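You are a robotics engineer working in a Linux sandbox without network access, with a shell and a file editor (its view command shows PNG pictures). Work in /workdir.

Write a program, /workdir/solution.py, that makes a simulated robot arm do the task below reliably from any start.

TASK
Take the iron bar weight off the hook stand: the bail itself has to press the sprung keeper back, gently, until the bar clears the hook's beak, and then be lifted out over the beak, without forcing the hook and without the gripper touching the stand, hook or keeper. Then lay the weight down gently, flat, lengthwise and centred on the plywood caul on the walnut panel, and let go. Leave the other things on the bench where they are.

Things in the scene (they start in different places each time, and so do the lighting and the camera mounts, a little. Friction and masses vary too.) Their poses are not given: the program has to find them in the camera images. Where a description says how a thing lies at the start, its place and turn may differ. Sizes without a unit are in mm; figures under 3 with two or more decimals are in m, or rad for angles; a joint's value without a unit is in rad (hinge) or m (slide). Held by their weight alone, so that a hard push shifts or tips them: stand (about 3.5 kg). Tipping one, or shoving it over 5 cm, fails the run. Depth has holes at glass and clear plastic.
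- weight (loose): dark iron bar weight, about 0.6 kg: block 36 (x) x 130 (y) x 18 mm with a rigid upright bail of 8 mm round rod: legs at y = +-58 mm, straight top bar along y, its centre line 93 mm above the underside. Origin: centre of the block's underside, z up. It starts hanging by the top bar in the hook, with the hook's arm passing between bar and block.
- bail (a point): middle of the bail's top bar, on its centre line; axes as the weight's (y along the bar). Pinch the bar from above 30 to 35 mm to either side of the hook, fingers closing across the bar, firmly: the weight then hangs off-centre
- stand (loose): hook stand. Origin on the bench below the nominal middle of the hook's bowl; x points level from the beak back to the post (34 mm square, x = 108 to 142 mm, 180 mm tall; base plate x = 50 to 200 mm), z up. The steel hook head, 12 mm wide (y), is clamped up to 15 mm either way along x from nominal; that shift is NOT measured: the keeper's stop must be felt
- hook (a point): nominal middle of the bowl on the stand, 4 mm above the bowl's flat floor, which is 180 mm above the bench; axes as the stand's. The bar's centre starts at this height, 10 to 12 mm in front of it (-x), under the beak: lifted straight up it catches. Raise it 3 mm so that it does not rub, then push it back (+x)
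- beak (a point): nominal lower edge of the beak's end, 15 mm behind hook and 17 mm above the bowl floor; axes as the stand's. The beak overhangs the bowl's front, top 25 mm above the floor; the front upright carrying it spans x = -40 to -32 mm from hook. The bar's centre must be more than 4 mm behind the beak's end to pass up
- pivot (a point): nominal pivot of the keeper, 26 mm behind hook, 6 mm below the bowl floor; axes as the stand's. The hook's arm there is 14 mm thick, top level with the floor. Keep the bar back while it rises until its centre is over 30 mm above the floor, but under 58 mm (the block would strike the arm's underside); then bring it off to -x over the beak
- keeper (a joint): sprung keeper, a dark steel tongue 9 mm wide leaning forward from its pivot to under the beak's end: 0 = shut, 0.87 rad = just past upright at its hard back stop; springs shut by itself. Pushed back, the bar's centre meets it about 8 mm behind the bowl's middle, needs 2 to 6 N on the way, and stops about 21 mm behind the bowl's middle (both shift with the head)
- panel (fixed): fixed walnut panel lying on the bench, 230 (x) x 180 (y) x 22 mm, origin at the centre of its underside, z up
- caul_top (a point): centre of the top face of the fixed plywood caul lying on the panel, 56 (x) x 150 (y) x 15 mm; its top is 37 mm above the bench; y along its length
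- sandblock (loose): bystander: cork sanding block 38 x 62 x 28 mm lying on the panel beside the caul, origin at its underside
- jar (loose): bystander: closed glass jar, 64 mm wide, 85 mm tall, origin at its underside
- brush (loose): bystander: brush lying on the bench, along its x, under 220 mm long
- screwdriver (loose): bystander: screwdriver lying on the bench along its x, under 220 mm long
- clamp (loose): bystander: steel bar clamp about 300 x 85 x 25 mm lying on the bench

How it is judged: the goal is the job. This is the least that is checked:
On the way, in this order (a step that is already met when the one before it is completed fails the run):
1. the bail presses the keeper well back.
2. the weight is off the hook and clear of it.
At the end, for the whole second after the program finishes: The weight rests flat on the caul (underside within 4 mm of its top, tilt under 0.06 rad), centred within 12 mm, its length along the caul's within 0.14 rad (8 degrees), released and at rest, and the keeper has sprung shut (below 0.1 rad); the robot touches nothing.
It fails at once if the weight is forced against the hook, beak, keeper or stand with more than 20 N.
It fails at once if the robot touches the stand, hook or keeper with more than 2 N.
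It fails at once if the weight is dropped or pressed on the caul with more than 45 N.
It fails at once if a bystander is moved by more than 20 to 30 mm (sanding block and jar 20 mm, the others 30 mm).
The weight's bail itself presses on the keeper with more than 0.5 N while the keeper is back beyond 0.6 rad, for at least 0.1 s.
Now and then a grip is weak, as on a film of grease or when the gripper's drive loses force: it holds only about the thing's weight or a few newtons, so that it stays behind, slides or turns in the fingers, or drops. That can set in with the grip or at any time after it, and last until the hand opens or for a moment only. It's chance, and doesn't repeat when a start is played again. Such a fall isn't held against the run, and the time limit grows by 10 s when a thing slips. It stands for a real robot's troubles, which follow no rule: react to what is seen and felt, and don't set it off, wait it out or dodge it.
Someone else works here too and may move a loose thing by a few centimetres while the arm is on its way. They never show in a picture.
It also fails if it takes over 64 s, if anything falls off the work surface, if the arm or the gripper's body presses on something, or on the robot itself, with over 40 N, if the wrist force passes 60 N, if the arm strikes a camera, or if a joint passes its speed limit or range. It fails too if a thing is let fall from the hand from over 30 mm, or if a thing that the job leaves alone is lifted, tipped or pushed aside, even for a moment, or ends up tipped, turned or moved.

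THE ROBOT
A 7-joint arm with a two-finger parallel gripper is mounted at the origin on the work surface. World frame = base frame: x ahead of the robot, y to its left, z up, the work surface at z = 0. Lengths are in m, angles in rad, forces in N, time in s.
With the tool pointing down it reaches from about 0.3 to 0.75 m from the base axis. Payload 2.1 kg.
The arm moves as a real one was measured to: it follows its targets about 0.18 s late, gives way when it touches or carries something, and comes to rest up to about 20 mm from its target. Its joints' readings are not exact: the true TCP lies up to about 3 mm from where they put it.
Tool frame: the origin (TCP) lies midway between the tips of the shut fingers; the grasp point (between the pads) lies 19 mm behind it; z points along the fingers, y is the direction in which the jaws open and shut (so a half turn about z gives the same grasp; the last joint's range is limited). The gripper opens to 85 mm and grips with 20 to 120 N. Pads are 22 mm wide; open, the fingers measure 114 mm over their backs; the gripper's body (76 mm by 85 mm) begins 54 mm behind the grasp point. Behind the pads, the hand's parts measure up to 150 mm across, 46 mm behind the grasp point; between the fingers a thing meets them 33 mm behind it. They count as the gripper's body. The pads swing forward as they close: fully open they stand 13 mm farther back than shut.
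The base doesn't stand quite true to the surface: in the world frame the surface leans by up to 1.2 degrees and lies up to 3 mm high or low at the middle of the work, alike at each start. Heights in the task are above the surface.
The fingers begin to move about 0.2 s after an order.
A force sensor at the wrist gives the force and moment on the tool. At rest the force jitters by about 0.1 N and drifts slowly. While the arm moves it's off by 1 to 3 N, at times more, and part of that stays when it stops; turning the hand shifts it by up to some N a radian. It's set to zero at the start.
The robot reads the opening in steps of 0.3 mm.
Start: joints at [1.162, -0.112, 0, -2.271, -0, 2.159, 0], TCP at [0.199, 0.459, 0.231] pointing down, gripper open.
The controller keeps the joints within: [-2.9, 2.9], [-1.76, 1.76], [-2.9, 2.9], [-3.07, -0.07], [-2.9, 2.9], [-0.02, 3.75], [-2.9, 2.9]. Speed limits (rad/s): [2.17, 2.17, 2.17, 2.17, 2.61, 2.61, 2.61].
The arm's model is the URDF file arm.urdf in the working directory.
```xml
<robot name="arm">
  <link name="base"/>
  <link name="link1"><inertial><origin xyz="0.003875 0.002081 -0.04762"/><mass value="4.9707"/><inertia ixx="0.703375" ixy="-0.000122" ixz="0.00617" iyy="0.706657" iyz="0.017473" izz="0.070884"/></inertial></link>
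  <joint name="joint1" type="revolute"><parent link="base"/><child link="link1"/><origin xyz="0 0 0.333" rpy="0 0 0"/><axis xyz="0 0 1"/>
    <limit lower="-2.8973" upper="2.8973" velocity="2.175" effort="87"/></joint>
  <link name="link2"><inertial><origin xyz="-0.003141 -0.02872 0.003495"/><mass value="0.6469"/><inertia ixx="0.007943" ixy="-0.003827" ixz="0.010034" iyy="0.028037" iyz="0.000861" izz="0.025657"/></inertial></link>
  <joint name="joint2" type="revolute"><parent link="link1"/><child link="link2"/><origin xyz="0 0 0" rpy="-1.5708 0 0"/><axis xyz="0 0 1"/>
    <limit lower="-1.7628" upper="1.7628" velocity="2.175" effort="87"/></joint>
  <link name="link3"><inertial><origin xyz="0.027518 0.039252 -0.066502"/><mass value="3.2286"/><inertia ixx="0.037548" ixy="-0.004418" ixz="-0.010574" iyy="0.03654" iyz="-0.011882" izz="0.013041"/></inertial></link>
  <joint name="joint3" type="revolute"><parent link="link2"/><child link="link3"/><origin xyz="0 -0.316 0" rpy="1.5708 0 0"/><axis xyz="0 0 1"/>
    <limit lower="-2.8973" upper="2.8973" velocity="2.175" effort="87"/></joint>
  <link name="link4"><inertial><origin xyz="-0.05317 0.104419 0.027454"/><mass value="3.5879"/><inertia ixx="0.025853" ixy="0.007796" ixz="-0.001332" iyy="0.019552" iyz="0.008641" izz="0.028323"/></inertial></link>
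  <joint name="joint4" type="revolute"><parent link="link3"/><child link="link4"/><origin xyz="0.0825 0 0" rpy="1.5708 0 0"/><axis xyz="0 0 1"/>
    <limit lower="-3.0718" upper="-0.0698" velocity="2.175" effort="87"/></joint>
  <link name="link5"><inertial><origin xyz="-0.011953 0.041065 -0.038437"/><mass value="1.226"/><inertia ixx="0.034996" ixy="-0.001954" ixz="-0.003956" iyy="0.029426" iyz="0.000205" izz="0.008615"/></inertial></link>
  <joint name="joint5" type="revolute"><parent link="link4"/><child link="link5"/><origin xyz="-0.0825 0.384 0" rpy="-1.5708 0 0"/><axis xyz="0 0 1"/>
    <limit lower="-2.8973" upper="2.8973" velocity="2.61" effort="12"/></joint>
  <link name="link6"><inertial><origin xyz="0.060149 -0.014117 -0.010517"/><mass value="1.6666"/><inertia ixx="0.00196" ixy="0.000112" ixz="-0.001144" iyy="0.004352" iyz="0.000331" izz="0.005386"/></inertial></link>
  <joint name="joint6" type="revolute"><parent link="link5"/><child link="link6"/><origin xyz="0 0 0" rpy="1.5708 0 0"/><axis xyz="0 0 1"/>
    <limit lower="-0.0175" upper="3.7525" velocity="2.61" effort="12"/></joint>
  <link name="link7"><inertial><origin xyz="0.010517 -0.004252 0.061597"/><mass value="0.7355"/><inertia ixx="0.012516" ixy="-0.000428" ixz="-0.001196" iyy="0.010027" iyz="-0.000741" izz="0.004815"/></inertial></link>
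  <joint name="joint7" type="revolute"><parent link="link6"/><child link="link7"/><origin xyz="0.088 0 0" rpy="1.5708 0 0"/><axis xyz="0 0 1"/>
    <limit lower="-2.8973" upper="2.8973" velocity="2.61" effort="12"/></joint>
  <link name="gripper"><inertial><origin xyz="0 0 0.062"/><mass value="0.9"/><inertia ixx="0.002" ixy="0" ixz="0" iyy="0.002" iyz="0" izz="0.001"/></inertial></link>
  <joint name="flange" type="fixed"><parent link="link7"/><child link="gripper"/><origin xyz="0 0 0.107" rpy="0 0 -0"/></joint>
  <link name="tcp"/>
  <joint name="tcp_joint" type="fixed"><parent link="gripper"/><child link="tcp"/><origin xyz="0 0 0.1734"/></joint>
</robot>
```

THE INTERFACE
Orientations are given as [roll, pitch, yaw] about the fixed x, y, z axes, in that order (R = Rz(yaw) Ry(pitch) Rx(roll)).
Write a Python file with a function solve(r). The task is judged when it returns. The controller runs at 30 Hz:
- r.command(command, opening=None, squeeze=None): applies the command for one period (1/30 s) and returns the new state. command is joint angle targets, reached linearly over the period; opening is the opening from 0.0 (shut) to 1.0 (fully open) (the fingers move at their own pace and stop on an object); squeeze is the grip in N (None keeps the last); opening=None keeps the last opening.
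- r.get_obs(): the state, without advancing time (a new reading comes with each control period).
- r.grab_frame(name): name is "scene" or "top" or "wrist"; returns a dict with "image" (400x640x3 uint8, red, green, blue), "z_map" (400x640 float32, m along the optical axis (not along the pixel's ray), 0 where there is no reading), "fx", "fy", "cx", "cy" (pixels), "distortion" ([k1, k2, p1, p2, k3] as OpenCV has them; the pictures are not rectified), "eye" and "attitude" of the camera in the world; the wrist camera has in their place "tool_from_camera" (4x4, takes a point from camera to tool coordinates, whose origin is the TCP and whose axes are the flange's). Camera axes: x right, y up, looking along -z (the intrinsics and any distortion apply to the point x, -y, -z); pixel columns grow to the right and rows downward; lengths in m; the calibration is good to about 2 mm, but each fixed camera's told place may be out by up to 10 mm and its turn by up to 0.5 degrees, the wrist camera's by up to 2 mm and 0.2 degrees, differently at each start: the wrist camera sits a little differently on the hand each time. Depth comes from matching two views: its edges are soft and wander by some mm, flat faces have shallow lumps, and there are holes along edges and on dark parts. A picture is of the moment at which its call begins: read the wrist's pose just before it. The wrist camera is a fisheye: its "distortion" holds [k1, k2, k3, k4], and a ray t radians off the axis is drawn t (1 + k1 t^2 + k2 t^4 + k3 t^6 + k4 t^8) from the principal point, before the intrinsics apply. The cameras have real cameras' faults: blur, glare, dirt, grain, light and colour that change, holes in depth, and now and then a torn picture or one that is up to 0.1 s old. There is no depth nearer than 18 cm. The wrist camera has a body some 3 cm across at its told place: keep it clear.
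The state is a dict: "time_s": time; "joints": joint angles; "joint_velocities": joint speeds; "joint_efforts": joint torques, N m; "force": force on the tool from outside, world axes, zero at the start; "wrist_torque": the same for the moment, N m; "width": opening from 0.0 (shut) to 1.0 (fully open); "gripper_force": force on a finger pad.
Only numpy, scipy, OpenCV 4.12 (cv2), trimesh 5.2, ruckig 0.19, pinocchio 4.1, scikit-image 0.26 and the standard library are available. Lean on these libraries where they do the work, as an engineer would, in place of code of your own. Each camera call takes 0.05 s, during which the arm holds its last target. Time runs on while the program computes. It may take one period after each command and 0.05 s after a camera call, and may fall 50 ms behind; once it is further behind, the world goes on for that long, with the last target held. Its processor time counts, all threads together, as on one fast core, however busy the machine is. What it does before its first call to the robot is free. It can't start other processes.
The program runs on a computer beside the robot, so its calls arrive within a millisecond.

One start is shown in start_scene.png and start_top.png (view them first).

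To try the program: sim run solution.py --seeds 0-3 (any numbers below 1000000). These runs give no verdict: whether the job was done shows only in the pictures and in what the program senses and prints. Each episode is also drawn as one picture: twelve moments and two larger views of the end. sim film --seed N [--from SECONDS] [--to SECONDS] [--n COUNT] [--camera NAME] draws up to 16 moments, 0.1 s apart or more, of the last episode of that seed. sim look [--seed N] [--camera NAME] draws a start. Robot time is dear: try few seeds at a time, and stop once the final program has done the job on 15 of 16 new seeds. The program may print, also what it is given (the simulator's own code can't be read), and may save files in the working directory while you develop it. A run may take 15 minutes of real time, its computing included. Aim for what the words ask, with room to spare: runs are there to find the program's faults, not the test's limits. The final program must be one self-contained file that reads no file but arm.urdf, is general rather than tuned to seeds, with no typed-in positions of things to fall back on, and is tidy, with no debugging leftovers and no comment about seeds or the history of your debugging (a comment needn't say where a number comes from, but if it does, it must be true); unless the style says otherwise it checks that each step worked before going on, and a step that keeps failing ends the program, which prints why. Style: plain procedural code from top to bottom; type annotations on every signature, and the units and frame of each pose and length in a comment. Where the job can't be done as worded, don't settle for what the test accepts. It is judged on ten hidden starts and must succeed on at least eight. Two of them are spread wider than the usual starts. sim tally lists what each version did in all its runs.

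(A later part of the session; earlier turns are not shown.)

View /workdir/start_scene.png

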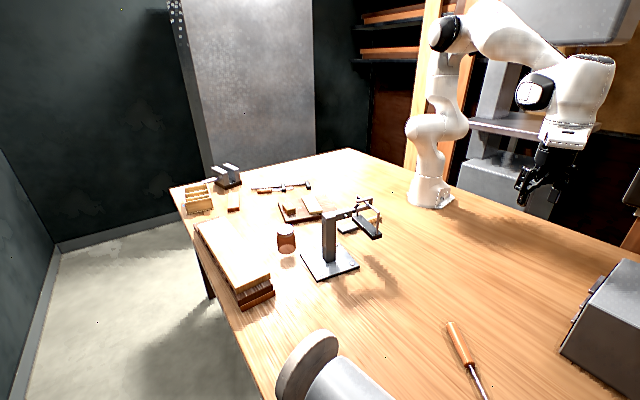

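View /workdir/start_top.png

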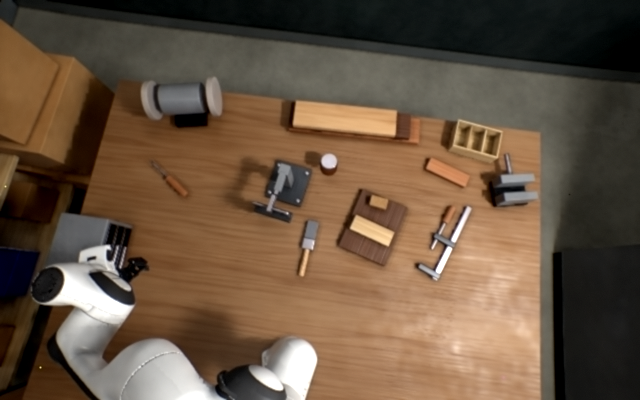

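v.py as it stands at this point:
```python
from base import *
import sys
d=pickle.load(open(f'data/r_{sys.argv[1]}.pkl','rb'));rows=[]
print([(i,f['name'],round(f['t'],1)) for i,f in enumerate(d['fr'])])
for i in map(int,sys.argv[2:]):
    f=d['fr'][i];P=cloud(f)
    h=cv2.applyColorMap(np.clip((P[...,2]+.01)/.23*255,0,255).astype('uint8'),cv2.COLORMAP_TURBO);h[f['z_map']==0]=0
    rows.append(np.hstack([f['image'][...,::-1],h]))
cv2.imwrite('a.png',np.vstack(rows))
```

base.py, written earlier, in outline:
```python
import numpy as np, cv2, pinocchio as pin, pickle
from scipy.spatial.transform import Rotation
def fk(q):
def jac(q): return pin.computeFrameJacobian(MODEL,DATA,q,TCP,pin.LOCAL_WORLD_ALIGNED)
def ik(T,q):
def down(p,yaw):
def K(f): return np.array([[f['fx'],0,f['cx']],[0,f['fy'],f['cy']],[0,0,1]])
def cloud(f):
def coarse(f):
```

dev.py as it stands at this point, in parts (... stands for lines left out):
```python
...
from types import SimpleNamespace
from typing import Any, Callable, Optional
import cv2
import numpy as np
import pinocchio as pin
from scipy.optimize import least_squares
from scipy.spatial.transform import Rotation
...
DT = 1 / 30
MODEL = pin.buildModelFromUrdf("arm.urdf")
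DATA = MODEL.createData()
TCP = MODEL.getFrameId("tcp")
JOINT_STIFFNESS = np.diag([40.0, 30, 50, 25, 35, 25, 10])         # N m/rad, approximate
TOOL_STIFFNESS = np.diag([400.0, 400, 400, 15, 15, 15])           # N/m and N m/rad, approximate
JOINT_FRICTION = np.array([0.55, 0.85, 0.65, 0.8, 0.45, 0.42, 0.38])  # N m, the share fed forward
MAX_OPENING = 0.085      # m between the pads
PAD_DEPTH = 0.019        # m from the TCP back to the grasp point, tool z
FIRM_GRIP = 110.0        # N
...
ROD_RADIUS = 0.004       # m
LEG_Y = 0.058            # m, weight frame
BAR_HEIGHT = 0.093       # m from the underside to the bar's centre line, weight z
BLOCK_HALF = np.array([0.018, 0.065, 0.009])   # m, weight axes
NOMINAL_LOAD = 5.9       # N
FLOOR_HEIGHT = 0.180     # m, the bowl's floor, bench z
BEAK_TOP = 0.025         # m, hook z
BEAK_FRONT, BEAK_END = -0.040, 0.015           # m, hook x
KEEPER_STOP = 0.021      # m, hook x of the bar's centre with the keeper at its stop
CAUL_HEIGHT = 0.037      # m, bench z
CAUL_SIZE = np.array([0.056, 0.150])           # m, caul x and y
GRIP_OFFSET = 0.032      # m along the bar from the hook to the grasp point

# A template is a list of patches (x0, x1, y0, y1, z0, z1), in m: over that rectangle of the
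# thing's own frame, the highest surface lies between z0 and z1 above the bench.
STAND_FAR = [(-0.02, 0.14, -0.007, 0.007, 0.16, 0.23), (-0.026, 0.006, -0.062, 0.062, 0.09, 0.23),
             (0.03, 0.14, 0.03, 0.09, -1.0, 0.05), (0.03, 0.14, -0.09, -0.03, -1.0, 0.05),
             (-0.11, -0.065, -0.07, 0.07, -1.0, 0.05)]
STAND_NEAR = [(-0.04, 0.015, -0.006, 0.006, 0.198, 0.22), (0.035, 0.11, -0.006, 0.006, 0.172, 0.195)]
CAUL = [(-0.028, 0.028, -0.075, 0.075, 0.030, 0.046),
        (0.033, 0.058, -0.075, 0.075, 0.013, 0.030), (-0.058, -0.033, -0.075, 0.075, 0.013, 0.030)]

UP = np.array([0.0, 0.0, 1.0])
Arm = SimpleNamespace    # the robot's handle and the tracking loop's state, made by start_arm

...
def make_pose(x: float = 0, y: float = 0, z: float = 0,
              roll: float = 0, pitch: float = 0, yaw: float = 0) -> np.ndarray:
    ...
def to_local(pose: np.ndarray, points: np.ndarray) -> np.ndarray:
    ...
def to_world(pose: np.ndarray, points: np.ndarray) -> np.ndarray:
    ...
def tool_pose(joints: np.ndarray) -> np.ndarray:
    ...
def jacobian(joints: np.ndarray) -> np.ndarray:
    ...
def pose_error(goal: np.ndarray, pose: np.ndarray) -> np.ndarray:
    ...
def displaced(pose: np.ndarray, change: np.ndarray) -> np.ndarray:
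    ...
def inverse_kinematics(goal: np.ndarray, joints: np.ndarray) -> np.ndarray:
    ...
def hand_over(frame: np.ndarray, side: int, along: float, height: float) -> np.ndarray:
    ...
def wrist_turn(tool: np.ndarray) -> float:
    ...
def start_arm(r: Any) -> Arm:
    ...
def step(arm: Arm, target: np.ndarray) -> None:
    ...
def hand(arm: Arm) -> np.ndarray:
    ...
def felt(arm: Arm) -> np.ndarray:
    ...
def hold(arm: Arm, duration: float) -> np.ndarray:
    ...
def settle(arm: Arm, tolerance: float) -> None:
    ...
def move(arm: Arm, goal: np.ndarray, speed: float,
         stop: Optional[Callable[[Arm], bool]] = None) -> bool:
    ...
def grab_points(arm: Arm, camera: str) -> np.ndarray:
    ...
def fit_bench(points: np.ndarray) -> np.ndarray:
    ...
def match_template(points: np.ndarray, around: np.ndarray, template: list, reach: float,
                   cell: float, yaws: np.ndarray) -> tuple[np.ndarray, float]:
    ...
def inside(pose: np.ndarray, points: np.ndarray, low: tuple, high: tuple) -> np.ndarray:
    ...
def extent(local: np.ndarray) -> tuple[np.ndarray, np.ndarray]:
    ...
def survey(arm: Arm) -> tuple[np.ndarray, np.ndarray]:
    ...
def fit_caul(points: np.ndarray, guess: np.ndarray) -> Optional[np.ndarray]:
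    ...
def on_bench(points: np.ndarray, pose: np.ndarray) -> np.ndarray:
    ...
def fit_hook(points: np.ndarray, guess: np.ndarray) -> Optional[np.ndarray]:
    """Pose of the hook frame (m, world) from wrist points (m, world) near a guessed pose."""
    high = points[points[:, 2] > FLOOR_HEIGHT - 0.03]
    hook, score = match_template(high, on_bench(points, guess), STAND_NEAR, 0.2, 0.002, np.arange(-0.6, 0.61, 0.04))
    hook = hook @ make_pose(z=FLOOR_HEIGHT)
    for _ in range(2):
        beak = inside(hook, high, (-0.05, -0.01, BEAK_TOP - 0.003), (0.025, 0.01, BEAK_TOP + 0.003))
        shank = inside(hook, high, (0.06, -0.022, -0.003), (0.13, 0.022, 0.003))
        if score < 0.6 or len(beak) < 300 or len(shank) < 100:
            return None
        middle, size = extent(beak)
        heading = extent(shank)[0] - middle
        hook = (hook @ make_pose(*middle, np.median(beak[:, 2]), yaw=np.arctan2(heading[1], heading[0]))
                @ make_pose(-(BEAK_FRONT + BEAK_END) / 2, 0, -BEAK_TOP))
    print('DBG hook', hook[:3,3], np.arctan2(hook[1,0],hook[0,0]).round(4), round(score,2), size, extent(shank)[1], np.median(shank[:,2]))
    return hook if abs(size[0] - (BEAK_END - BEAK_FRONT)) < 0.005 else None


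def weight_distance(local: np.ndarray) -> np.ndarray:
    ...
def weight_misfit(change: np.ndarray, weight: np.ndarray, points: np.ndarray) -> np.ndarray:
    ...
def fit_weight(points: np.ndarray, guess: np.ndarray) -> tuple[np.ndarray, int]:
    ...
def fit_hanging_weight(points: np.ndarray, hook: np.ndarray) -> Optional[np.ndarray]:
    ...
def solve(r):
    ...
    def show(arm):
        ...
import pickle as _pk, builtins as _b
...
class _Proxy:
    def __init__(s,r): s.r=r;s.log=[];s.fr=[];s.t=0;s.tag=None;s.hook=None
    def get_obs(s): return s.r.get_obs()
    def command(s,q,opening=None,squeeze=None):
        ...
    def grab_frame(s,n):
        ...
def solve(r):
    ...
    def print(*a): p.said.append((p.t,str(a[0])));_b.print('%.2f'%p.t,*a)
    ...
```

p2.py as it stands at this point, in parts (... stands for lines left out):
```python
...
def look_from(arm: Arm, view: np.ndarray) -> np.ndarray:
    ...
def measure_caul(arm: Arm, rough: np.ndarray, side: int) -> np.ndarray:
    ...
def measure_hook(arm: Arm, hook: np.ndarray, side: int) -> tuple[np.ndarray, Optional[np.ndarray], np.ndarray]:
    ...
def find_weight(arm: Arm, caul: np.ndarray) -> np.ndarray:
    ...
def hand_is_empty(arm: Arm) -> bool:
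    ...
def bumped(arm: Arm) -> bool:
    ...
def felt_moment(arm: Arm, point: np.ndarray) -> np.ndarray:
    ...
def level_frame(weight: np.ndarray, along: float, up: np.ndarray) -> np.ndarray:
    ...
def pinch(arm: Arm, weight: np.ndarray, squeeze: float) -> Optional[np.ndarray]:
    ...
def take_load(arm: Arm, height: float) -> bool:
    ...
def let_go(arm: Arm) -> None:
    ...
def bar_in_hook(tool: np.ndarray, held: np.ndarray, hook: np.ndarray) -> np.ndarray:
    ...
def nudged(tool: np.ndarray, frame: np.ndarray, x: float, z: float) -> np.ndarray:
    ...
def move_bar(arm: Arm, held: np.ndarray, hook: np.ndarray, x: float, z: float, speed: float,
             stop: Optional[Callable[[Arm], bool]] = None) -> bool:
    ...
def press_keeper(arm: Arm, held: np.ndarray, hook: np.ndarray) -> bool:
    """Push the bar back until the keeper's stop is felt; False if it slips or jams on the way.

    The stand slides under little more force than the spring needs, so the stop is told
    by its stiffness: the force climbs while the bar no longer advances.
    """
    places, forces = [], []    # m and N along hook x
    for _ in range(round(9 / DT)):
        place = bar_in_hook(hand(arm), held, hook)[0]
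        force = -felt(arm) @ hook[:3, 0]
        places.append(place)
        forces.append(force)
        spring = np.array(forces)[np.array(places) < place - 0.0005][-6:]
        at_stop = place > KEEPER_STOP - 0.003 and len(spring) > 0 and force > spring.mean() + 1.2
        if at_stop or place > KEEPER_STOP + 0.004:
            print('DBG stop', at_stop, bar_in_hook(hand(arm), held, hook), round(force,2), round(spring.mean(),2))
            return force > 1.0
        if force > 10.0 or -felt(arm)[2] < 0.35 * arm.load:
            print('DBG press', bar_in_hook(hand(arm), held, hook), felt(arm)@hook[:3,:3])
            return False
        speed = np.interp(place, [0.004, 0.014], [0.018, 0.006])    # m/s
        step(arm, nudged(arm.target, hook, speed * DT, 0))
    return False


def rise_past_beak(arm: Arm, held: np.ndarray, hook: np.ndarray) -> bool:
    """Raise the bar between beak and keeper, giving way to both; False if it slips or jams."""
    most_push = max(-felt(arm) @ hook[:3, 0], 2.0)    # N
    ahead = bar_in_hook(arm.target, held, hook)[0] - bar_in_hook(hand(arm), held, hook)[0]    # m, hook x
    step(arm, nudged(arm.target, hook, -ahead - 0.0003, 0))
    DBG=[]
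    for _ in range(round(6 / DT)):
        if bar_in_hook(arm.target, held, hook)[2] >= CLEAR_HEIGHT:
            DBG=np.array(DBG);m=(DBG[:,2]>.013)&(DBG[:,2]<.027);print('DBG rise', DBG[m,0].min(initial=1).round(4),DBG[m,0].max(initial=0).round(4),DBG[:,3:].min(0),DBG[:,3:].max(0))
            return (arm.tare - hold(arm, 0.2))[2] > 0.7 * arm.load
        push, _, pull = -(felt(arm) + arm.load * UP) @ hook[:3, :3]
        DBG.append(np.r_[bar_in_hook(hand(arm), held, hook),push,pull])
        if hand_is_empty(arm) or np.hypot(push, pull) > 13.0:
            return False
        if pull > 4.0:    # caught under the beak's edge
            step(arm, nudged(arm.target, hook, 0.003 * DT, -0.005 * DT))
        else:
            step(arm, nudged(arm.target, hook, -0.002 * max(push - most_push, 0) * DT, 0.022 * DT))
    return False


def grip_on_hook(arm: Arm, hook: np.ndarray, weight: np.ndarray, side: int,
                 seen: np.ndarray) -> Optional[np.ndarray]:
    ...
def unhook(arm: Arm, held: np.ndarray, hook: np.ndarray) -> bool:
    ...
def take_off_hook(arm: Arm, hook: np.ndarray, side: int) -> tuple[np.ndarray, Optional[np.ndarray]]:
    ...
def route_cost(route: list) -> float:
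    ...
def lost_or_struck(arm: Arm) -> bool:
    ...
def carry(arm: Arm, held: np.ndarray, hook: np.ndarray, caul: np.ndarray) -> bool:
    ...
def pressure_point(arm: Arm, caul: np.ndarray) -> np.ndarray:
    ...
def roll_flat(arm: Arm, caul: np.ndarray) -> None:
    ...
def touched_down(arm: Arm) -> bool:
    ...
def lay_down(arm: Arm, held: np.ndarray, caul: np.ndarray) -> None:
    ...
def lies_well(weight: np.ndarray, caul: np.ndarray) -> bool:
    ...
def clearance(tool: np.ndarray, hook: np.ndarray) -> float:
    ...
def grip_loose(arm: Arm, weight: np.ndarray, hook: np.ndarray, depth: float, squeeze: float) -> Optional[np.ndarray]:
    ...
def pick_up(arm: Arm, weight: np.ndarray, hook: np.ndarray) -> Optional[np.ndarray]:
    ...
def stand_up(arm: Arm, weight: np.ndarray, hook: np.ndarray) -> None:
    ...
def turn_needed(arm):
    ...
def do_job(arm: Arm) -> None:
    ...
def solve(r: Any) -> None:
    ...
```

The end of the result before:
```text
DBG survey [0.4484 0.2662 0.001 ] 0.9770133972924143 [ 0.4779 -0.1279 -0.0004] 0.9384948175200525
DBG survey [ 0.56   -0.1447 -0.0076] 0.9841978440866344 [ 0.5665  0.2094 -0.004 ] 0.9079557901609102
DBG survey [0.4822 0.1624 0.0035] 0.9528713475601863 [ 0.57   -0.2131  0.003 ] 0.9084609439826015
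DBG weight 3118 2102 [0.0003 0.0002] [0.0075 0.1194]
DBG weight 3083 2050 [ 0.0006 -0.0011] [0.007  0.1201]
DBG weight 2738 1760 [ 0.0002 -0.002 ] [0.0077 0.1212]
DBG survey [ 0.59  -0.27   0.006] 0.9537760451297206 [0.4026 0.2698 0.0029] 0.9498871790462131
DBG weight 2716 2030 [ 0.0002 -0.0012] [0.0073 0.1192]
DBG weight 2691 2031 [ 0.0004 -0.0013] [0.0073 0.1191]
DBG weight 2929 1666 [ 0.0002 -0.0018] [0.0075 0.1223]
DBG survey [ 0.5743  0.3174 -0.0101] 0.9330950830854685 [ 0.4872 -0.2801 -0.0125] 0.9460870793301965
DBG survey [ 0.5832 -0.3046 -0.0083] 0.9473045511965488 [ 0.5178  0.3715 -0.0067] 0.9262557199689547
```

```bash
cd /workdir; cat > t2.py <<'E'
import pickle,glob
exec(open('p1.py').read());np.set_printoptions(precision=3,suppress=True,linewidth=170)
class R:
    def get_obs(s): return dict(joints=np.zeros(7))
    def grab_frame(s,n): return s.f
r=R();arm=Arm(r=r,rays={})
for fn in glob.glob('data/[sr]_*.pkl'):
    d=pickle.load(open(fn,'rb'));r.f=d['top'] if 'top' in d else d['fr'][0]
    P=grab_points(arm,'top');m=fit_bench(P)@make_pose(x=.45);out=[]
    for T in (STAND_FAR,CAUL):
        Q=P
        for k in range(2):
            h=height_map(Q,m,.75,.005);h=np.where(h==UNSEEN,cv2.dilate(h,None),h);p,s=match_template(h,m,.005,T,np.arange(-2,2,.1));out+=[np.r_[p[:2,3],np.arctan2(p[1,0],p[0,0])],round(s,2)]
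            Q=Q[np.linalg.norm(Q[:,:2]-p[:2,3],axis=1)>.12]
    print(*out)
E
OMP_NUM_THREADS=1 python3 t2.py; cat p1.py p2.py harness.py > dev.py; sim run dev.py --seeds 1-4
```

```text
[ 0.574  0.317 -0.3  ] 0.93 [0.345 0.687 1.6  ] 0.9 [ 0.487 -0.28  -0.1  ] 0.95 [ 0.72   0.288 -0.6  ] 0.27
[ 0.59 -0.27  0.  ] 0.95 [0.325 0.687 1.6  ] 0.93 [ 0.403  0.27  -0.2  ] 0.95 [ 0.876 -0.642  1.   ] 0.27
[0.448 0.266 0.1  ] 0.98 [0.351 0.683 1.7  ] 0.92 [ 0.478 -0.128  0.1  ] 0.94 [ 0.781 -0.528  1.3  ] 0.26
[ 0.482  0.162 -0.7  ] 0.97 [0.341 0.682 1.7  ] 0.92 [ 0.569 -0.218 -0.2  ] 0.94 [ 0.917 -0.617  0.4  ] 0.33
[ 0.56  -0.145  0.1  ] 0.98 [0.34  0.687 1.6  ] 0.92 [ 0.566  0.209 -0.1  ] 0.91 [ 0.877 -0.555 -0.1  ] 0.32
[ 0.482  0.162 -0.7  ] 0.95 [0.335 0.687 1.6  ] 0.9 [ 0.57  -0.213 -0.2  ] 0.91 [ 0.805 -0.563 -0.1  ] 0.29
[ 0.583 -0.305  0.2  ] 0.95 [0.32  0.686 1.6  ] 0.92 [ 0.518  0.372 -0.3  ] 0.93 [ 0.853 -0.602  0.7  ] 0.3
seed 1: ran (27.49 s, 0.51 s of it while the program computed)
  peaks (forces smoothed over 0.04 s; joint_speed as a share of its limit): {'wrist_N': 9.69, 'joint_speed': 0.54}
  printed:
    0.00 tag 78529
    0.00 DBG survey [ 0.5563 -0.1468 -0.0077] 0.9705309004629273 [ 0.566   0.2044 -0.004 ] 0.9024745951228077
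    3.06 DBG caul [0.5739 0.1908 0.0368] 0.9907959764576131 [0.0547 0.148 ]
    5.67 DBG hook [ 0.5472 -0.1679  0.1781] 0.1585 0.98 [0.0536 0.0118] [0.0694 0.0291] 0.0008760673754788733
    5.67 DBG weight 2938 2312 [-0.0001  0.0016] [0.0077 0.1212]
    6.69 DBG hook [ 0.5469 -0.1679  0.1781] 0.154 0.99 [0.0537 0.0118] [0.0696 0.0296] 0.0008532629705256505
    6.69 DBG weight 2497 1964 [-0.0002  0.0002] [0.0075 0.1208]
    6.69 DBG bar [0.0037 0.0001 0.0038] [-0.0026 -0.0055  0.0163]
    7.81 DBG changed 2 68
    9.39 DBG changed 12 89
    10.11 DBG pinch 4.2 107.7 [-0.1709  0.2991  1.5485] [-0.0003 -0.0002 -0.0005  0.0001  0.0009  0.0004]
    11.28 DBG load 6.11 [-0.0082  0.2534 -0.0019] [ 0.0001 -0.0001  0.0007]
    13.81 DBG stop True [0.0237 0.     0.0073] 6.67 5.3
    15.64 DBG rise 0.0242 0.0272 [-0.7636 -1.6526] [6.9377 1.1835]
    17.57 DBG route [array([-0.135 , -0.0001]), array([-0.135,  0.125]), array([0.0802, 0.3512])]
    23.57 DBG touch [ 0.001   0.0005  0.0003  0.0011 -0.0033 -0.0005] [ 0.0049 -0.68    3.0113]
    23.77 DBG down [ 0.4371 -0.9242  5.4778]
    26.07 DBG loose 1.0 1497 299
    26.07 DBG weight 3270 1828 [0.0002 0.001 ] [0.0075 0.1192]
    26.07 The weight is 1.4, 0.5, -0.2 mm from its place, skewed by -0.007 and sloping by 0.001 rad.
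    26.07 Done: the weight rests on the caul.
    26.07 end
seed 2: ran (29.62 s, 0.47 s of it while the program computed)
  peaks (forces smoothed over 0.04 s; joint_speed as a share of its limit): {'wrist_N': 9.32, 'joint_speed': 0.54}
  printed:
    0.00 tag 26886
    0.00 DBG survey [0.4822 0.1624 0.0034] 0.9706624687363067 [ 0.569  -0.218   0.0029] 0.9396008723382141
    3.51 DBG caul [ 0.5611 -0.2218  0.0348] 0.9947592025538674 [0.055  0.1478]
    6.08 DBG hook [0.4776 0.1572 0.1779] -0.7387 0.98 [0.0537 0.0119] [0.07   0.0317] 0.00064289493181098
    6.08 DBG weight 3413 2126 [ 0.0005 -0.0015] [0.0075 0.1193]
    7.10 DBG hook [0.4775 0.1576 0.178 ] -0.7398 1.0 [0.0532 0.0117] [0.07   0.0313] 0.0005986381377881809
    7.10 DBG weight 2844 2337 [ 0.0002 -0.0007] [0.0079 0.1206]
    7.10 DBG bar [-0.0161 -0.0019  0.0038] [0.0127 0.0052 0.0145]
    8.20 DBG changed 0 38
    9.88 DBG changed 0 32
    10.60 DBG pinch 4.2 107.7 [-0.4111  0.6167  1.5485] [-0.     -0.0004 -0.0005 -0.0004  0.0003  0.0002]
    11.93 DBG load 6.66 [0.0481 0.1909 0.0069] [ 0.0002 -0.0001  0.0009]
    15.17 DBG stop True [0.0214 0.     0.0075] 6.24 5.03
    17.00 DBG rise 0.0218 0.0236 [-0.8214 -1.5975] [6.2187 0.841 ]
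    18.93 DBG route [array([-0.135 , -0.0022]), array([-0.135, -0.125]), array([ 0.316 , -0.2251])]
    25.57 DBG touch [ 0.001  -0.0004  0.0005 -0.0009 -0.0034  0.0004] [-0.7923  1.1419  5.0732]
    25.77 DBG down [-0.9762  1.1099  6.3422]
    28.20 DBG loose 1.0 1524 1833
    28.20 DBG weight 3308 1833 [ 0.0003 -0.0015] [0.0074 0.1187]
    28.20 The weight is 0.8, -2.0, 0.1 mm from its place, skewed by 0.001 and sloping by -0.001 rad.
    28.20 Done: the weight rests on the caul.
    28.20 end
seed 3: ran (27.72 s, 0.73 s of it while the program computed)
  peaks (forces smoothed over 0.04 s; joint_speed as a share of its limit): {'wrist_N': 9.87, 'joint_speed': 0.47}
  printed:
    0.00 tag 52518
    0.00 DBG survey [ 0.59   -0.27    0.0058] 0.9506965050504768 [0.4018 0.2712 0.003 ] 0.9305396903420451
    3.10 DBG caul [0.4052 0.2773 0.0355] 0.9947436611411671 [0.0555 0.1481]
    5.93 DBG hook [ 0.579  -0.2701  0.1787] 0.0478 0.96 [0.054  0.0116] [0.0694 0.0299] 0.0008196337137119932
    5.93 DBG weight 2785 2009 [ 0.0004 -0.0005] [0.0074 0.1197]
    6.90 DBG hook [ 0.5791 -0.2699  0.1787] 0.0494 0.99 [0.053  0.0117] [0.0695 0.03  ] 0.0007722529700961062
    6.90 DBG weight 2745 2189 [ 0.0003 -0.0003] [0.0073 0.1208]
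    6.90 DBG bar [-0.0003  0.0004  0.0039] [0.0006 0.0008 0.0094]
    7.95 DBG changed 0 44
    9.57 DBG changed 7 72
    10.28 DBG pinch 4.2 107.7 [-0.4514  0.6496  1.7371] [ 0.     -0.0001 -0.0004 -0.     -0.0002  0.0005]
    11.52 DBG load 6.47 [-0.0355  0.137  -0.0007] [ 0.0001 -0.0001  0.0007]
    13.92 DBG stop True [0.0216 0.     0.0079] 6.41 5.1
    15.75 DBG rise 0.022 0.024 [-0.827  -2.1548] [7.14   1.4144]
    17.68 DBG route [array([-0.135 ,  0.0003]), array([-0.1485,  0.5558])]
    24.02 DBG touch [ 0.0009  0.0009  0.0002  0.0022 -0.0024  0.0005] [-0.4079  0.898   3.5312]
    24.22 DBG down [-1.1358  0.6846  5.7697]
    26.32 DBG loose 1.0 1442 1864
    26.32 DBG weight 3410 1836 [ 0.     -0.0015] [0.0077 0.119 ]
    26.32 The weight is 2.3, 0.9, -0.0 mm from its place, skewed by 0.005 and sloping by 0.000 rad.
    26.32 Done: the weight rests on the caul.
    26.32 end
seed 4: ran (29.37 s, 0.42 s of it while the program computed)
  peaks (forces smoothed over 0.04 s; joint_speed as a share of its limit): {'wrist_N': 8.31, 'joint_speed': 0.59}
  printed:
    0.00 tag 97127
    0.00 DBG survey [ 0.5743  0.3174 -0.01  ] 0.9417154452859866 [ 0.4922 -0.2806 -0.0126] 0.9084163175177272
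    3.56 DBG caul [ 0.4978 -0.2858  0.0323] 0.9960629513624543 [0.0557 0.1486]
    6.52 DBG hook [0.5807 0.3162 0.1777] -0.3276 0.99 [0.0533 0.012 ] [0.0702 0.0317] 0.0006772000366282063
    6.52 DBG weight 3068 2402 [ 0.0002 -0.0007] [0.0078 0.1202]
    7.53 DBG hook [0.5805 0.3162 0.1778] -0.3271 0.99 [0.0534 0.0115] [0.0701 0.0318] 0.000687521810700089
    7.53 DBG weight 2849 2275 [ 0.0001 -0.0008] [0.0076 0.1207]
    7.53 DBG bar [-0.0119  0.0001  0.0039] [0.0002 0.0032 0.0223]
    8.58 DBG changed 0 46
    10.23 DBG changed 0 55
    10.95 DBG pinch 4.2 107.6 [-1.0704  0.1791  1.8513] [ 0.0002 -0.0001 -0.0005  0.     -0.0002  0.0003]
    11.88 DBG load 5.13 [-0.0707  0.1767  0.0036] [-0.0008 -0.0005  0.0004]
    14.85 DBG stop True [0.0209 0.     0.0077] 6.06 4.85
    16.68 DBG rise 0.0215 0.0236 [-0.6075 -1.5568] [6.0458 0.98  ]
    18.58 DBG route [array([-0.135,  0.   ]), array([-0.135, -0.125]), array([ 0.1125, -0.5975])]
    25.62 DBG touch [ 0.0006 -0.0004  0.0005 -0.0015 -0.0022 -0.0004] [-1.1806  0.0212  3.2171]
    25.82 DBG down [-1.3162  0.1468  4.5623]
    27.95 DBG loose 1.0 1481 1639
    27.95 DBG weight 3387 1795 [ 0.0003 -0.0005] [0.0072 0.1198]
    27.95 The weight is 0.1, -1.6, 0.1 mm from its place, skewed by 0.010 and sloping by -0.001 rad.
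    27.95 Done: the weight rests on the caul.
    27.95 end
seed 1 drawn, picture: /workdir/pics/film_13_1.png
seed 2 drawn, picture: /workdir/pics/film_13_2.png
seed 3 drawn, picture: /workdir/pics/film_13_3.png
seed 4 drawn, picture: /workdir/pics/film_13_4.png
4 run
```

```bash
cd /workdir; python3 - <<'E'
s=open('p1.py').read()
a=s.index("STAND_FAR =");b=s.index("STAND_NEAR")
s=s[:a]+'''STAND_FAR = [(-0.02, 0.14, -0.007, 0.007, 0.165, 0.22), (-0.026, 0.006, -0.062, 0.062, 0.09, 0.22),
             (0.03, 0.14, 0.03, 0.15, -0.02, 0.1), (0.03, 0.14, -0.15, -0.03, -0.02, 0.1),
             (-0.11, -0.065, -0.07, 0.07, -0.02, 0.1), (-0.026, 0.006, 0.08, 0.11, -1.0, 0.1),
             (-0.026, 0.006, -0.11, -0.08, -1.0, 0.1)]
'''+s[b:]
open('p1.py','w').write(s)
s=open('p2.py').read()
s=s.replace("place > KEEPER_STOP - 0.003","place > KEEPER_STOP - 0.0045").replace("KEEPER_STOP + 0.004","KEEPER_STOP + 0.005")
s=s.replace("most_push = max(-felt(arm) @ hook[:3, 0], 2.0)    # N","most_push = max(-felt(arm) @ hook[:3, 0] - 0.6, 2.0)    # N, a little more than the spring needs").replace("-ahead - 0.0003","-ahead - 0.0007")
open('p2.py','w').write(s)
E
OMP_NUM_THREADS=1 python3 t2.py
cat > inj.py <<'E'

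def _inject(p,opening,squeeze):
    for key,dt,dur,op in _EV:
        t=[t for t,s in p.said if s.startswith(key)]
        if t and dt<p.t-t[0]<dt+dur and opening==0 and not any('Stop' in s or 'loose' in s for _,s in p.said): return op,20.
    return opening,squeeze
E
(cat p1.py p2.py inj.py harness.py; echo "_EV=[('DBG route',1.0,1.5,.094)]") > dev.py; sim run dev.py --seeds 5-7 | grep -vE 'DBG (weight|hook|caul)'
```

```text
[ 0.576  0.322 -0.3  ] 0.94 [0.322 0.685 1.9  ] 0.83 [ 0.487 -0.28  -0.1  ] 0.95 [ 0.72   0.288 -0.6  ] 0.27
[ 0.59 -0.27  0.  ] 0.97 [0.335 0.682 1.6  ] 0.76 [ 0.403  0.27  -0.2  ] 0.95 [ 0.876 -0.642  1.   ] 0.27
[ 0.576  0.322 -0.3  ] 0.94 [0.347 0.684 1.8  ] 0.81 [ 0.492 -0.281 -0.1  ] 0.91 [ 0.847 -0.666  0.9  ] 0.26
[0.448 0.266 0.1  ] 0.97 [0.344 0.699 1.5  ] 0.82 [ 0.478 -0.128  0.1  ] 0.94 [ 0.781 -0.528  1.3  ] 0.26
[ 0.59 -0.27  0.  ] 0.96 [0.308 0.675 1.8  ] 0.77 [ 0.402  0.271 -0.1  ] 0.93 [ 0.718 -0.282  1.6  ] 0.32
[ 0.482  0.162 -0.7  ] 0.96 [0.342 0.683 1.8  ] 0.85 [ 0.569 -0.218 -0.2  ] 0.94 [ 0.917 -0.617  0.4  ] 0.33
[ 0.56  -0.145  0.1  ] 0.99 [0.343 0.684 1.5  ] 0.86 [ 0.566  0.209 -0.1  ] 0.91 [ 0.877 -0.555 -0.1  ] 0.32
[ 0.482  0.162 -0.7  ] 0.98 [0.327 0.68  1.8  ] 0.78 [ 0.57  -0.213 -0.2  ] 0.91 [ 0.805 -0.563 -0.1  ] 0.29
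[ 0.589 -0.313  0.3  ] 0.95 [0.339 0.672 1.8  ] 0.82 [ 0.518  0.372 -0.3  ] 0.93 [ 0.853 -0.602  0.7  ] 0.3
[ 0.556 -0.147  0.2  ] 0.98 [0.33  0.687 1.6  ] 0.8 [ 0.566  0.204 -0.1  ] 0.9 [ 0.679 -0.138  1.6  ] 0.38
seed 5: ran (33.36 s, 3.34 s of it while the program computed)
  peaks (forces smoothed over 0.04 s; joint_speed as a share of its limit): {'wrist_N': 8.25, 'joint_speed': 0.46}
  printed:
    0.00 tag 99789
    0.00 DBG survey [ 0.5832 -0.3046 -0.0084] 0.9590004710724648 [ 0.5178  0.3715 -0.0068] 0.9134851973112108
    9.49 DBG bar [-0.026  -0.0016  0.0039] [0.0088 0.0061 0.0312]
    10.54 DBG changed 1 58
    12.12 DBG changed 3 54
    12.84 DBG pinch 4.2 107.6 [-0.1308  0.6302  1.4842] [-0.0001 -0.0001 -0.0005 -0.      0.0005  0.0001]
    13.84 DBG load 5.46 [ 0.0085  0.2    -0.0137] [ 0.0001 -0.0002  0.0005]
    17.94 DBG stop True [0.0228 0.     0.0074] 6.62 5.38
    19.77 DBG rise 0.0231 0.0248 [-0.4414 -1.7564] [6.7401 1.3979]
    21.71 DBG route [array([-0.1349, -0.0017]), array([-0.135,  0.125]), array([0.0827, 0.6802])]
    24.88 The weight dropped on the way to the caul.
    27.04 DBG loose 0.0 0 0
    27.04 DBG loose 0.14 0 40
    29.80 DBG loose 0.0 0 0
    29.80 DBG loose 0.44 818 0
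    31.90 DBG loose 0.0 0 0
    31.90 DBG loose 0.71 665 1162
    31.90 The weight is -35.7, -5.7, -99.9 mm from its place, skewed by 0.975 and sloping by 0.218 rad.
    31.90 DBG lying [[-0.2842  0.8695  0.4038  0.0488]
     [-0.0772 -0.4406  0.8944  0.6926]
     [ 0.9556  0.223   0.1924  0.0358]
     [ 0.      0.      0.      1.    ]]
    31.90 Stopped: lying.
    31.90 end
seed 6: ran (26.4 s, 1.38 s of it while the program computed)
  peaks (forces smoothed over 0.04 s; joint_speed as a share of its limit): {'wrist_N': 7.94, 'joint_speed': 0.61}
  printed:
    0.00 tag 53223
    0.00 DBG survey [0.47   0.28   0.0014] 0.9541853578024069 [ 0.425  -0.1735  0.0026] 0.9175073805612899
    7.83 DBG bar [-0.0012  0.0022  0.004 ] [-0.0114  0.0061  0.0339]
    8.94 DBG changed 2 36
    10.72 DBG changed 1 43
    11.44 DBG pinch 3.9 107.8 [-0.9125  0.1321  1.7748] [ 0.0001 -0.0002 -0.0003 -0.0001 -0.0001 -0.0003]
    12.31 DBG load 4.88 [0.0364 0.1492 0.0013] [-0.0003 -0.0004  0.0003]
    14.74 DBG stop True [0.0213 0.     0.0077] 6.13 4.84
    16.54 DBG rise 0.0218 0.0238 [-0.7013 -1.6515] [6.6777 1.4469]
    18.44 DBG route [array([-0.1351,  0.002 ]), array([-0.135, -0.125]), array([-0.0419, -0.4564])]
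    22.34 The weight dropped above the caul.
    24.61 DBG loose 0.8 187 0
    24.61 DBG loose 0.73 961 1151
    24.61 The weight is 58.2, -1.7, -99.5 mm from its place, skewed by 0.914 and sloping by 0.399 rad.
    24.61 DBG lying [[-0.4037  0.9147 -0.02    0.015 ]
     [-0.2446 -0.0868  0.9657 -0.4683]
     [ 0.8816  0.3947  0.2588  0.0299]
     [ 0.      0.      0.      1.    ]]
    24.61 Stopped: lying.
    24.61 end
seed 7: ran (29.55 s, 2.48 s of it while the program computed)
  peaks (forces smoothed over 0.04 s; joint_speed as a share of its limit): {'wrist_N': 9.68, 'joint_speed': 0.53}
  printed:
    0.00 tag 37956
    0.00 DBG survey [ 0.5286 -0.2333  0.0018] 0.9647048122920316 [0.4806 0.2766 0.002 ] 0.907566237955642
    8.59 DBG bar [-0.0102 -0.001   0.0039] [ 0.0071 -0.0044 -0.0089]
    9.71 DBG changed 0 45
    11.39 DBG changed 2 75
    12.11 DBG pinch 4.2 107.7 [0.1662 1.0115 1.1578] [-0.0002  0.0001 -0.0004  0.      0.0007 -0.0003]
    13.24 DBG load 5.86 [-0.0082  0.1697  0.0106] [0.0002 0.0004 0.0005]
    16.54 DBG stop True [0.0231 0.     0.0076] 6.64 5.35
    18.38 DBG rise 0.0235 0.0249 [-0.6037 -1.7081] [7.3048 1.5185]
    20.31 DBG route [array([-0.135 , -0.0009]), array([-0.135,  0.125]), array([0.0363, 0.5185])]
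    23.48 The weight dropped on the way to the caul.
    25.57 DBG loose 0.0 0 1755
    25.57 DBG loose 0.65 826 920
    28.04 DBG loose 0.0 0 1403
    28.04 DBG loose 0.65 789 889
    28.04 The weight is -38.5, -1.4, -102.2 mm from its place, skewed by 0.968 and sloping by 0.251 rad.
    28.04 DBG lying [[-0.2231  0.9563 -0.1888 -0.0018]
     [-0.2247  0.138   0.9646  0.5125]
     [ 0.9485  0.2576  0.1841  0.0329]
     [ 0.      0.      0.      1.    ]]
    28.04 Stopped: lying.
    28.04 end
seed 5 drawn, picture: /workdir/pics/film_16_5.png
seed 6 drawn, picture: /workdir/pics/film_16_6.png
seed 7 drawn, picture: /workdir/pics/film_16_7.png
3 run
```

```bash
cd /workdir; for t in 99789 53223 37956; do python3 v.py $t -1 >/dev/null; cp a.png x$t.png; done; python3 -c "
from base import *
cv2.imwrite('a.png',np.vstack([cv2.imread(f'x{t}.png') for t in (99789,53223,37956)]))
d=pickle.load(open('data/r_37956.pkl','rb'))
for q,o in d['log'][::2]:
    if 21<o['time_s']<23.8: print(round(o['time_s'],2),fk(o['joints'])[:3,3],o['force'].round(1),o['wrist_torque'].round(2),round(o['width']*85,1),round(o['gripper_force']))"
```

View /workdir/a.png

```text
21.01 [ 0.3893 -0.2027  0.2088] [ 0.6  1.4 -5.5] [ 0.17 -0.03 -0.02] 4.2 108
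21.07 [ 0.3845 -0.1883  0.21  ] [-0.1  0.9 -6.2] [ 0.25  0.04 -0.01] 4.2 108
21.14 [ 0.3797 -0.1771  0.2109] [ 0.2  1.4 -6.1] [ 0.25  0.14 -0.  ] 4.2 108
21.21 [ 0.3757 -0.1695  0.2116] [-0.7  1.1 -6. ] [ 0.24  0.21 -0.02] 4.2 108
21.27 [ 0.3734 -0.166   0.2122] [-1.9  1.7 -6.1] [0.42 0.37 0.02] 4.2 108
21.34 [ 0.3733 -0.1659  0.2121] [-0.7 -0.9 -5.5] [-0.17  0.01  0.01] 4.2 108
21.41 [ 0.3733 -0.1655  0.2115] [-1.2 -1.5 -6. ] [-0.19  0.17 -0.01] 4.2 108
21.48 [ 0.3742 -0.1633  0.2109] [-2.3 -2.2 -5.7] [-0.28  0.17 -0.02] 4.2 108
21.54 [ 0.3764 -0.1585  0.2106] [-0.8 -1.8 -6.8] [-0.34  0.16 -0.01] 4.2 108
21.61 [ 0.3798 -0.1509  0.2108] [-1.  -1.7 -3.5] [ 0.04  0.22 -0.02] 7.9 0
21.68 [ 0.3854 -0.1412  0.2133] [ 0.3 -2.2  1.1] [ 0.07  0.11 -0.03] 7.9 0
21.74 [ 0.3914 -0.1299  0.2167] [ 0.2 -2.2 -0.9] [ 0.07  0.05 -0.  ] 7.9 0
21.81 [ 0.3957 -0.1174  0.2191] [-0.7 -1.6  0.5] [ 0.1   0.04 -0.01] 7.9 0
21.88 [ 0.3987 -0.1043  0.2193] [-0.2 -1.   0.8] [ 0.11  0.05 -0.01] 7.9 0
21.94 [ 0.4005 -0.0909  0.2186] [-2.4 -0.1 -1.3] [ 0.12  0.16 -0.02] 7.9 0
22.01 [ 0.4031 -0.0772  0.2177] [-1.5 -0.1  0.8] [ 0.11  0.11 -0.02] 7.9 0
22.07 [ 0.4052 -0.0626  0.2162] [-1.6 -2.   0.5] [ 0.06  0.09 -0.02] 7.9 0
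22.14 [ 0.4072 -0.0468  0.2147] [-1.4 -1.3 -0.5] [ 0.06  0.12 -0.01] 7.9 0
22.21 [ 0.4101 -0.0297  0.2138] [-1.9 -0.1  0.6] [ 0.1   0.14 -0.03] 7.9 0
22.27 [ 0.4141 -0.0118  0.2138] [-1.3 -2.8 -0.7] [ 0.1   0.11 -0.01] 7.9 0
22.34 [0.4193 0.0067 0.2145] [-0.7 -0.6 -0.1] [ 0.11  0.12 -0.01] 7.9 0
22.41 [0.4252 0.0252 0.2156] [ 1.2 -1.4  0.4] [ 0.15  0.1  -0.01] 7.9 0
22.48 [0.4312 0.0434 0.2164] [-0.9 -1.9  1.8] [ 0.15  0.09 -0.02] 7.9 0
22.54 [0.4368 0.0611 0.2167] [-0.7 -1.2  1. ] [ 0.15  0.12 -0.02] 7.9 0
22.61 [0.4425 0.0785 0.2165] [-0.7 -2.5  1.8] [ 0.14  0.11 -0.01] 7.9 0
22.68 [0.448  0.0958 0.216 ] [-0.2 -1.9  0.3] [ 0.14  0.1  -0.01] 7.9 0
22.74 [0.4532 0.113  0.2151] [ 0.5 -0.6 -0.3] [ 0.13  0.11 -0.01] 7.9 0
22.81 [0.4582 0.1302 0.2142] [ 0.6  0.3 -0.1] [ 0.16  0.1  -0.01] 7.9 0
22.88 [0.4629 0.1471 0.2136] [-1.5  1.7  0.7] [ 0.16  0.09 -0.01] 7.9 0
22.94 [0.4672 0.1634 0.2132] [-0.7 -0.  -0.5] [ 0.19  0.08 -0.  ] 7.9 0
23.01 [0.4708 0.1785 0.2133] [-1.3 -0.8 -1.7] [0.18 0.1  0.  ] 7.9 0
23.07 [0.4741 0.1922 0.2138] [-1.1  0.8 -0.7] [ 0.21  0.12 -0.01] 0.6 0
23.14 [0.4773 0.2045 0.2146] [-1.2  0.   0.4] [ 0.18  0.1  -0.01] 0.0 0
23.21 [0.4795 0.2111 0.2144] [1.1 4.9 1. ] [ 0.73 -0.1   0.03] 0.0 0
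23.27 [0.4792 0.2063 0.2125] [-0.9  1.7 -0.1] [ 0.4   0.12 -0.02] 0.0 0
23.34 [0.4795 0.1958 0.2111] [-0.7 -0.6 -1.9] [ 0.16  0.09 -0.  ] 0.0 0
23.41 [0.4802 0.1849 0.211 ] [ 0.4 -2.5 -1.2] [-0.04  0.07 -0.03] 0.0 0
23.48 [0.4806 0.1783 0.2123] [ 0.1 -3.3 -0.5] [-0.22  0.   -0.05] 0.0 0
23.54 [0.4796 0.1788 0.2142] [-1.1 -2.2  0.6] [-0.08  0.09 -0.02] 0.0 0
23.61 [0.4778 0.1844 0.2161] [ 0.3 -1.6  1.5] [ 0.05  0.04 -0.01] 0.0 0
23.68 [0.475  0.1917 0.2164] [-0.8 -1.4  2.4] [ 0.13  0.21 -0.  ] 0.0 0
23.74 [0.472  0.1975 0.2139] [-0.6  1.2  0.7] [ 0.29  0.1  -0.02] 8.2 0
```

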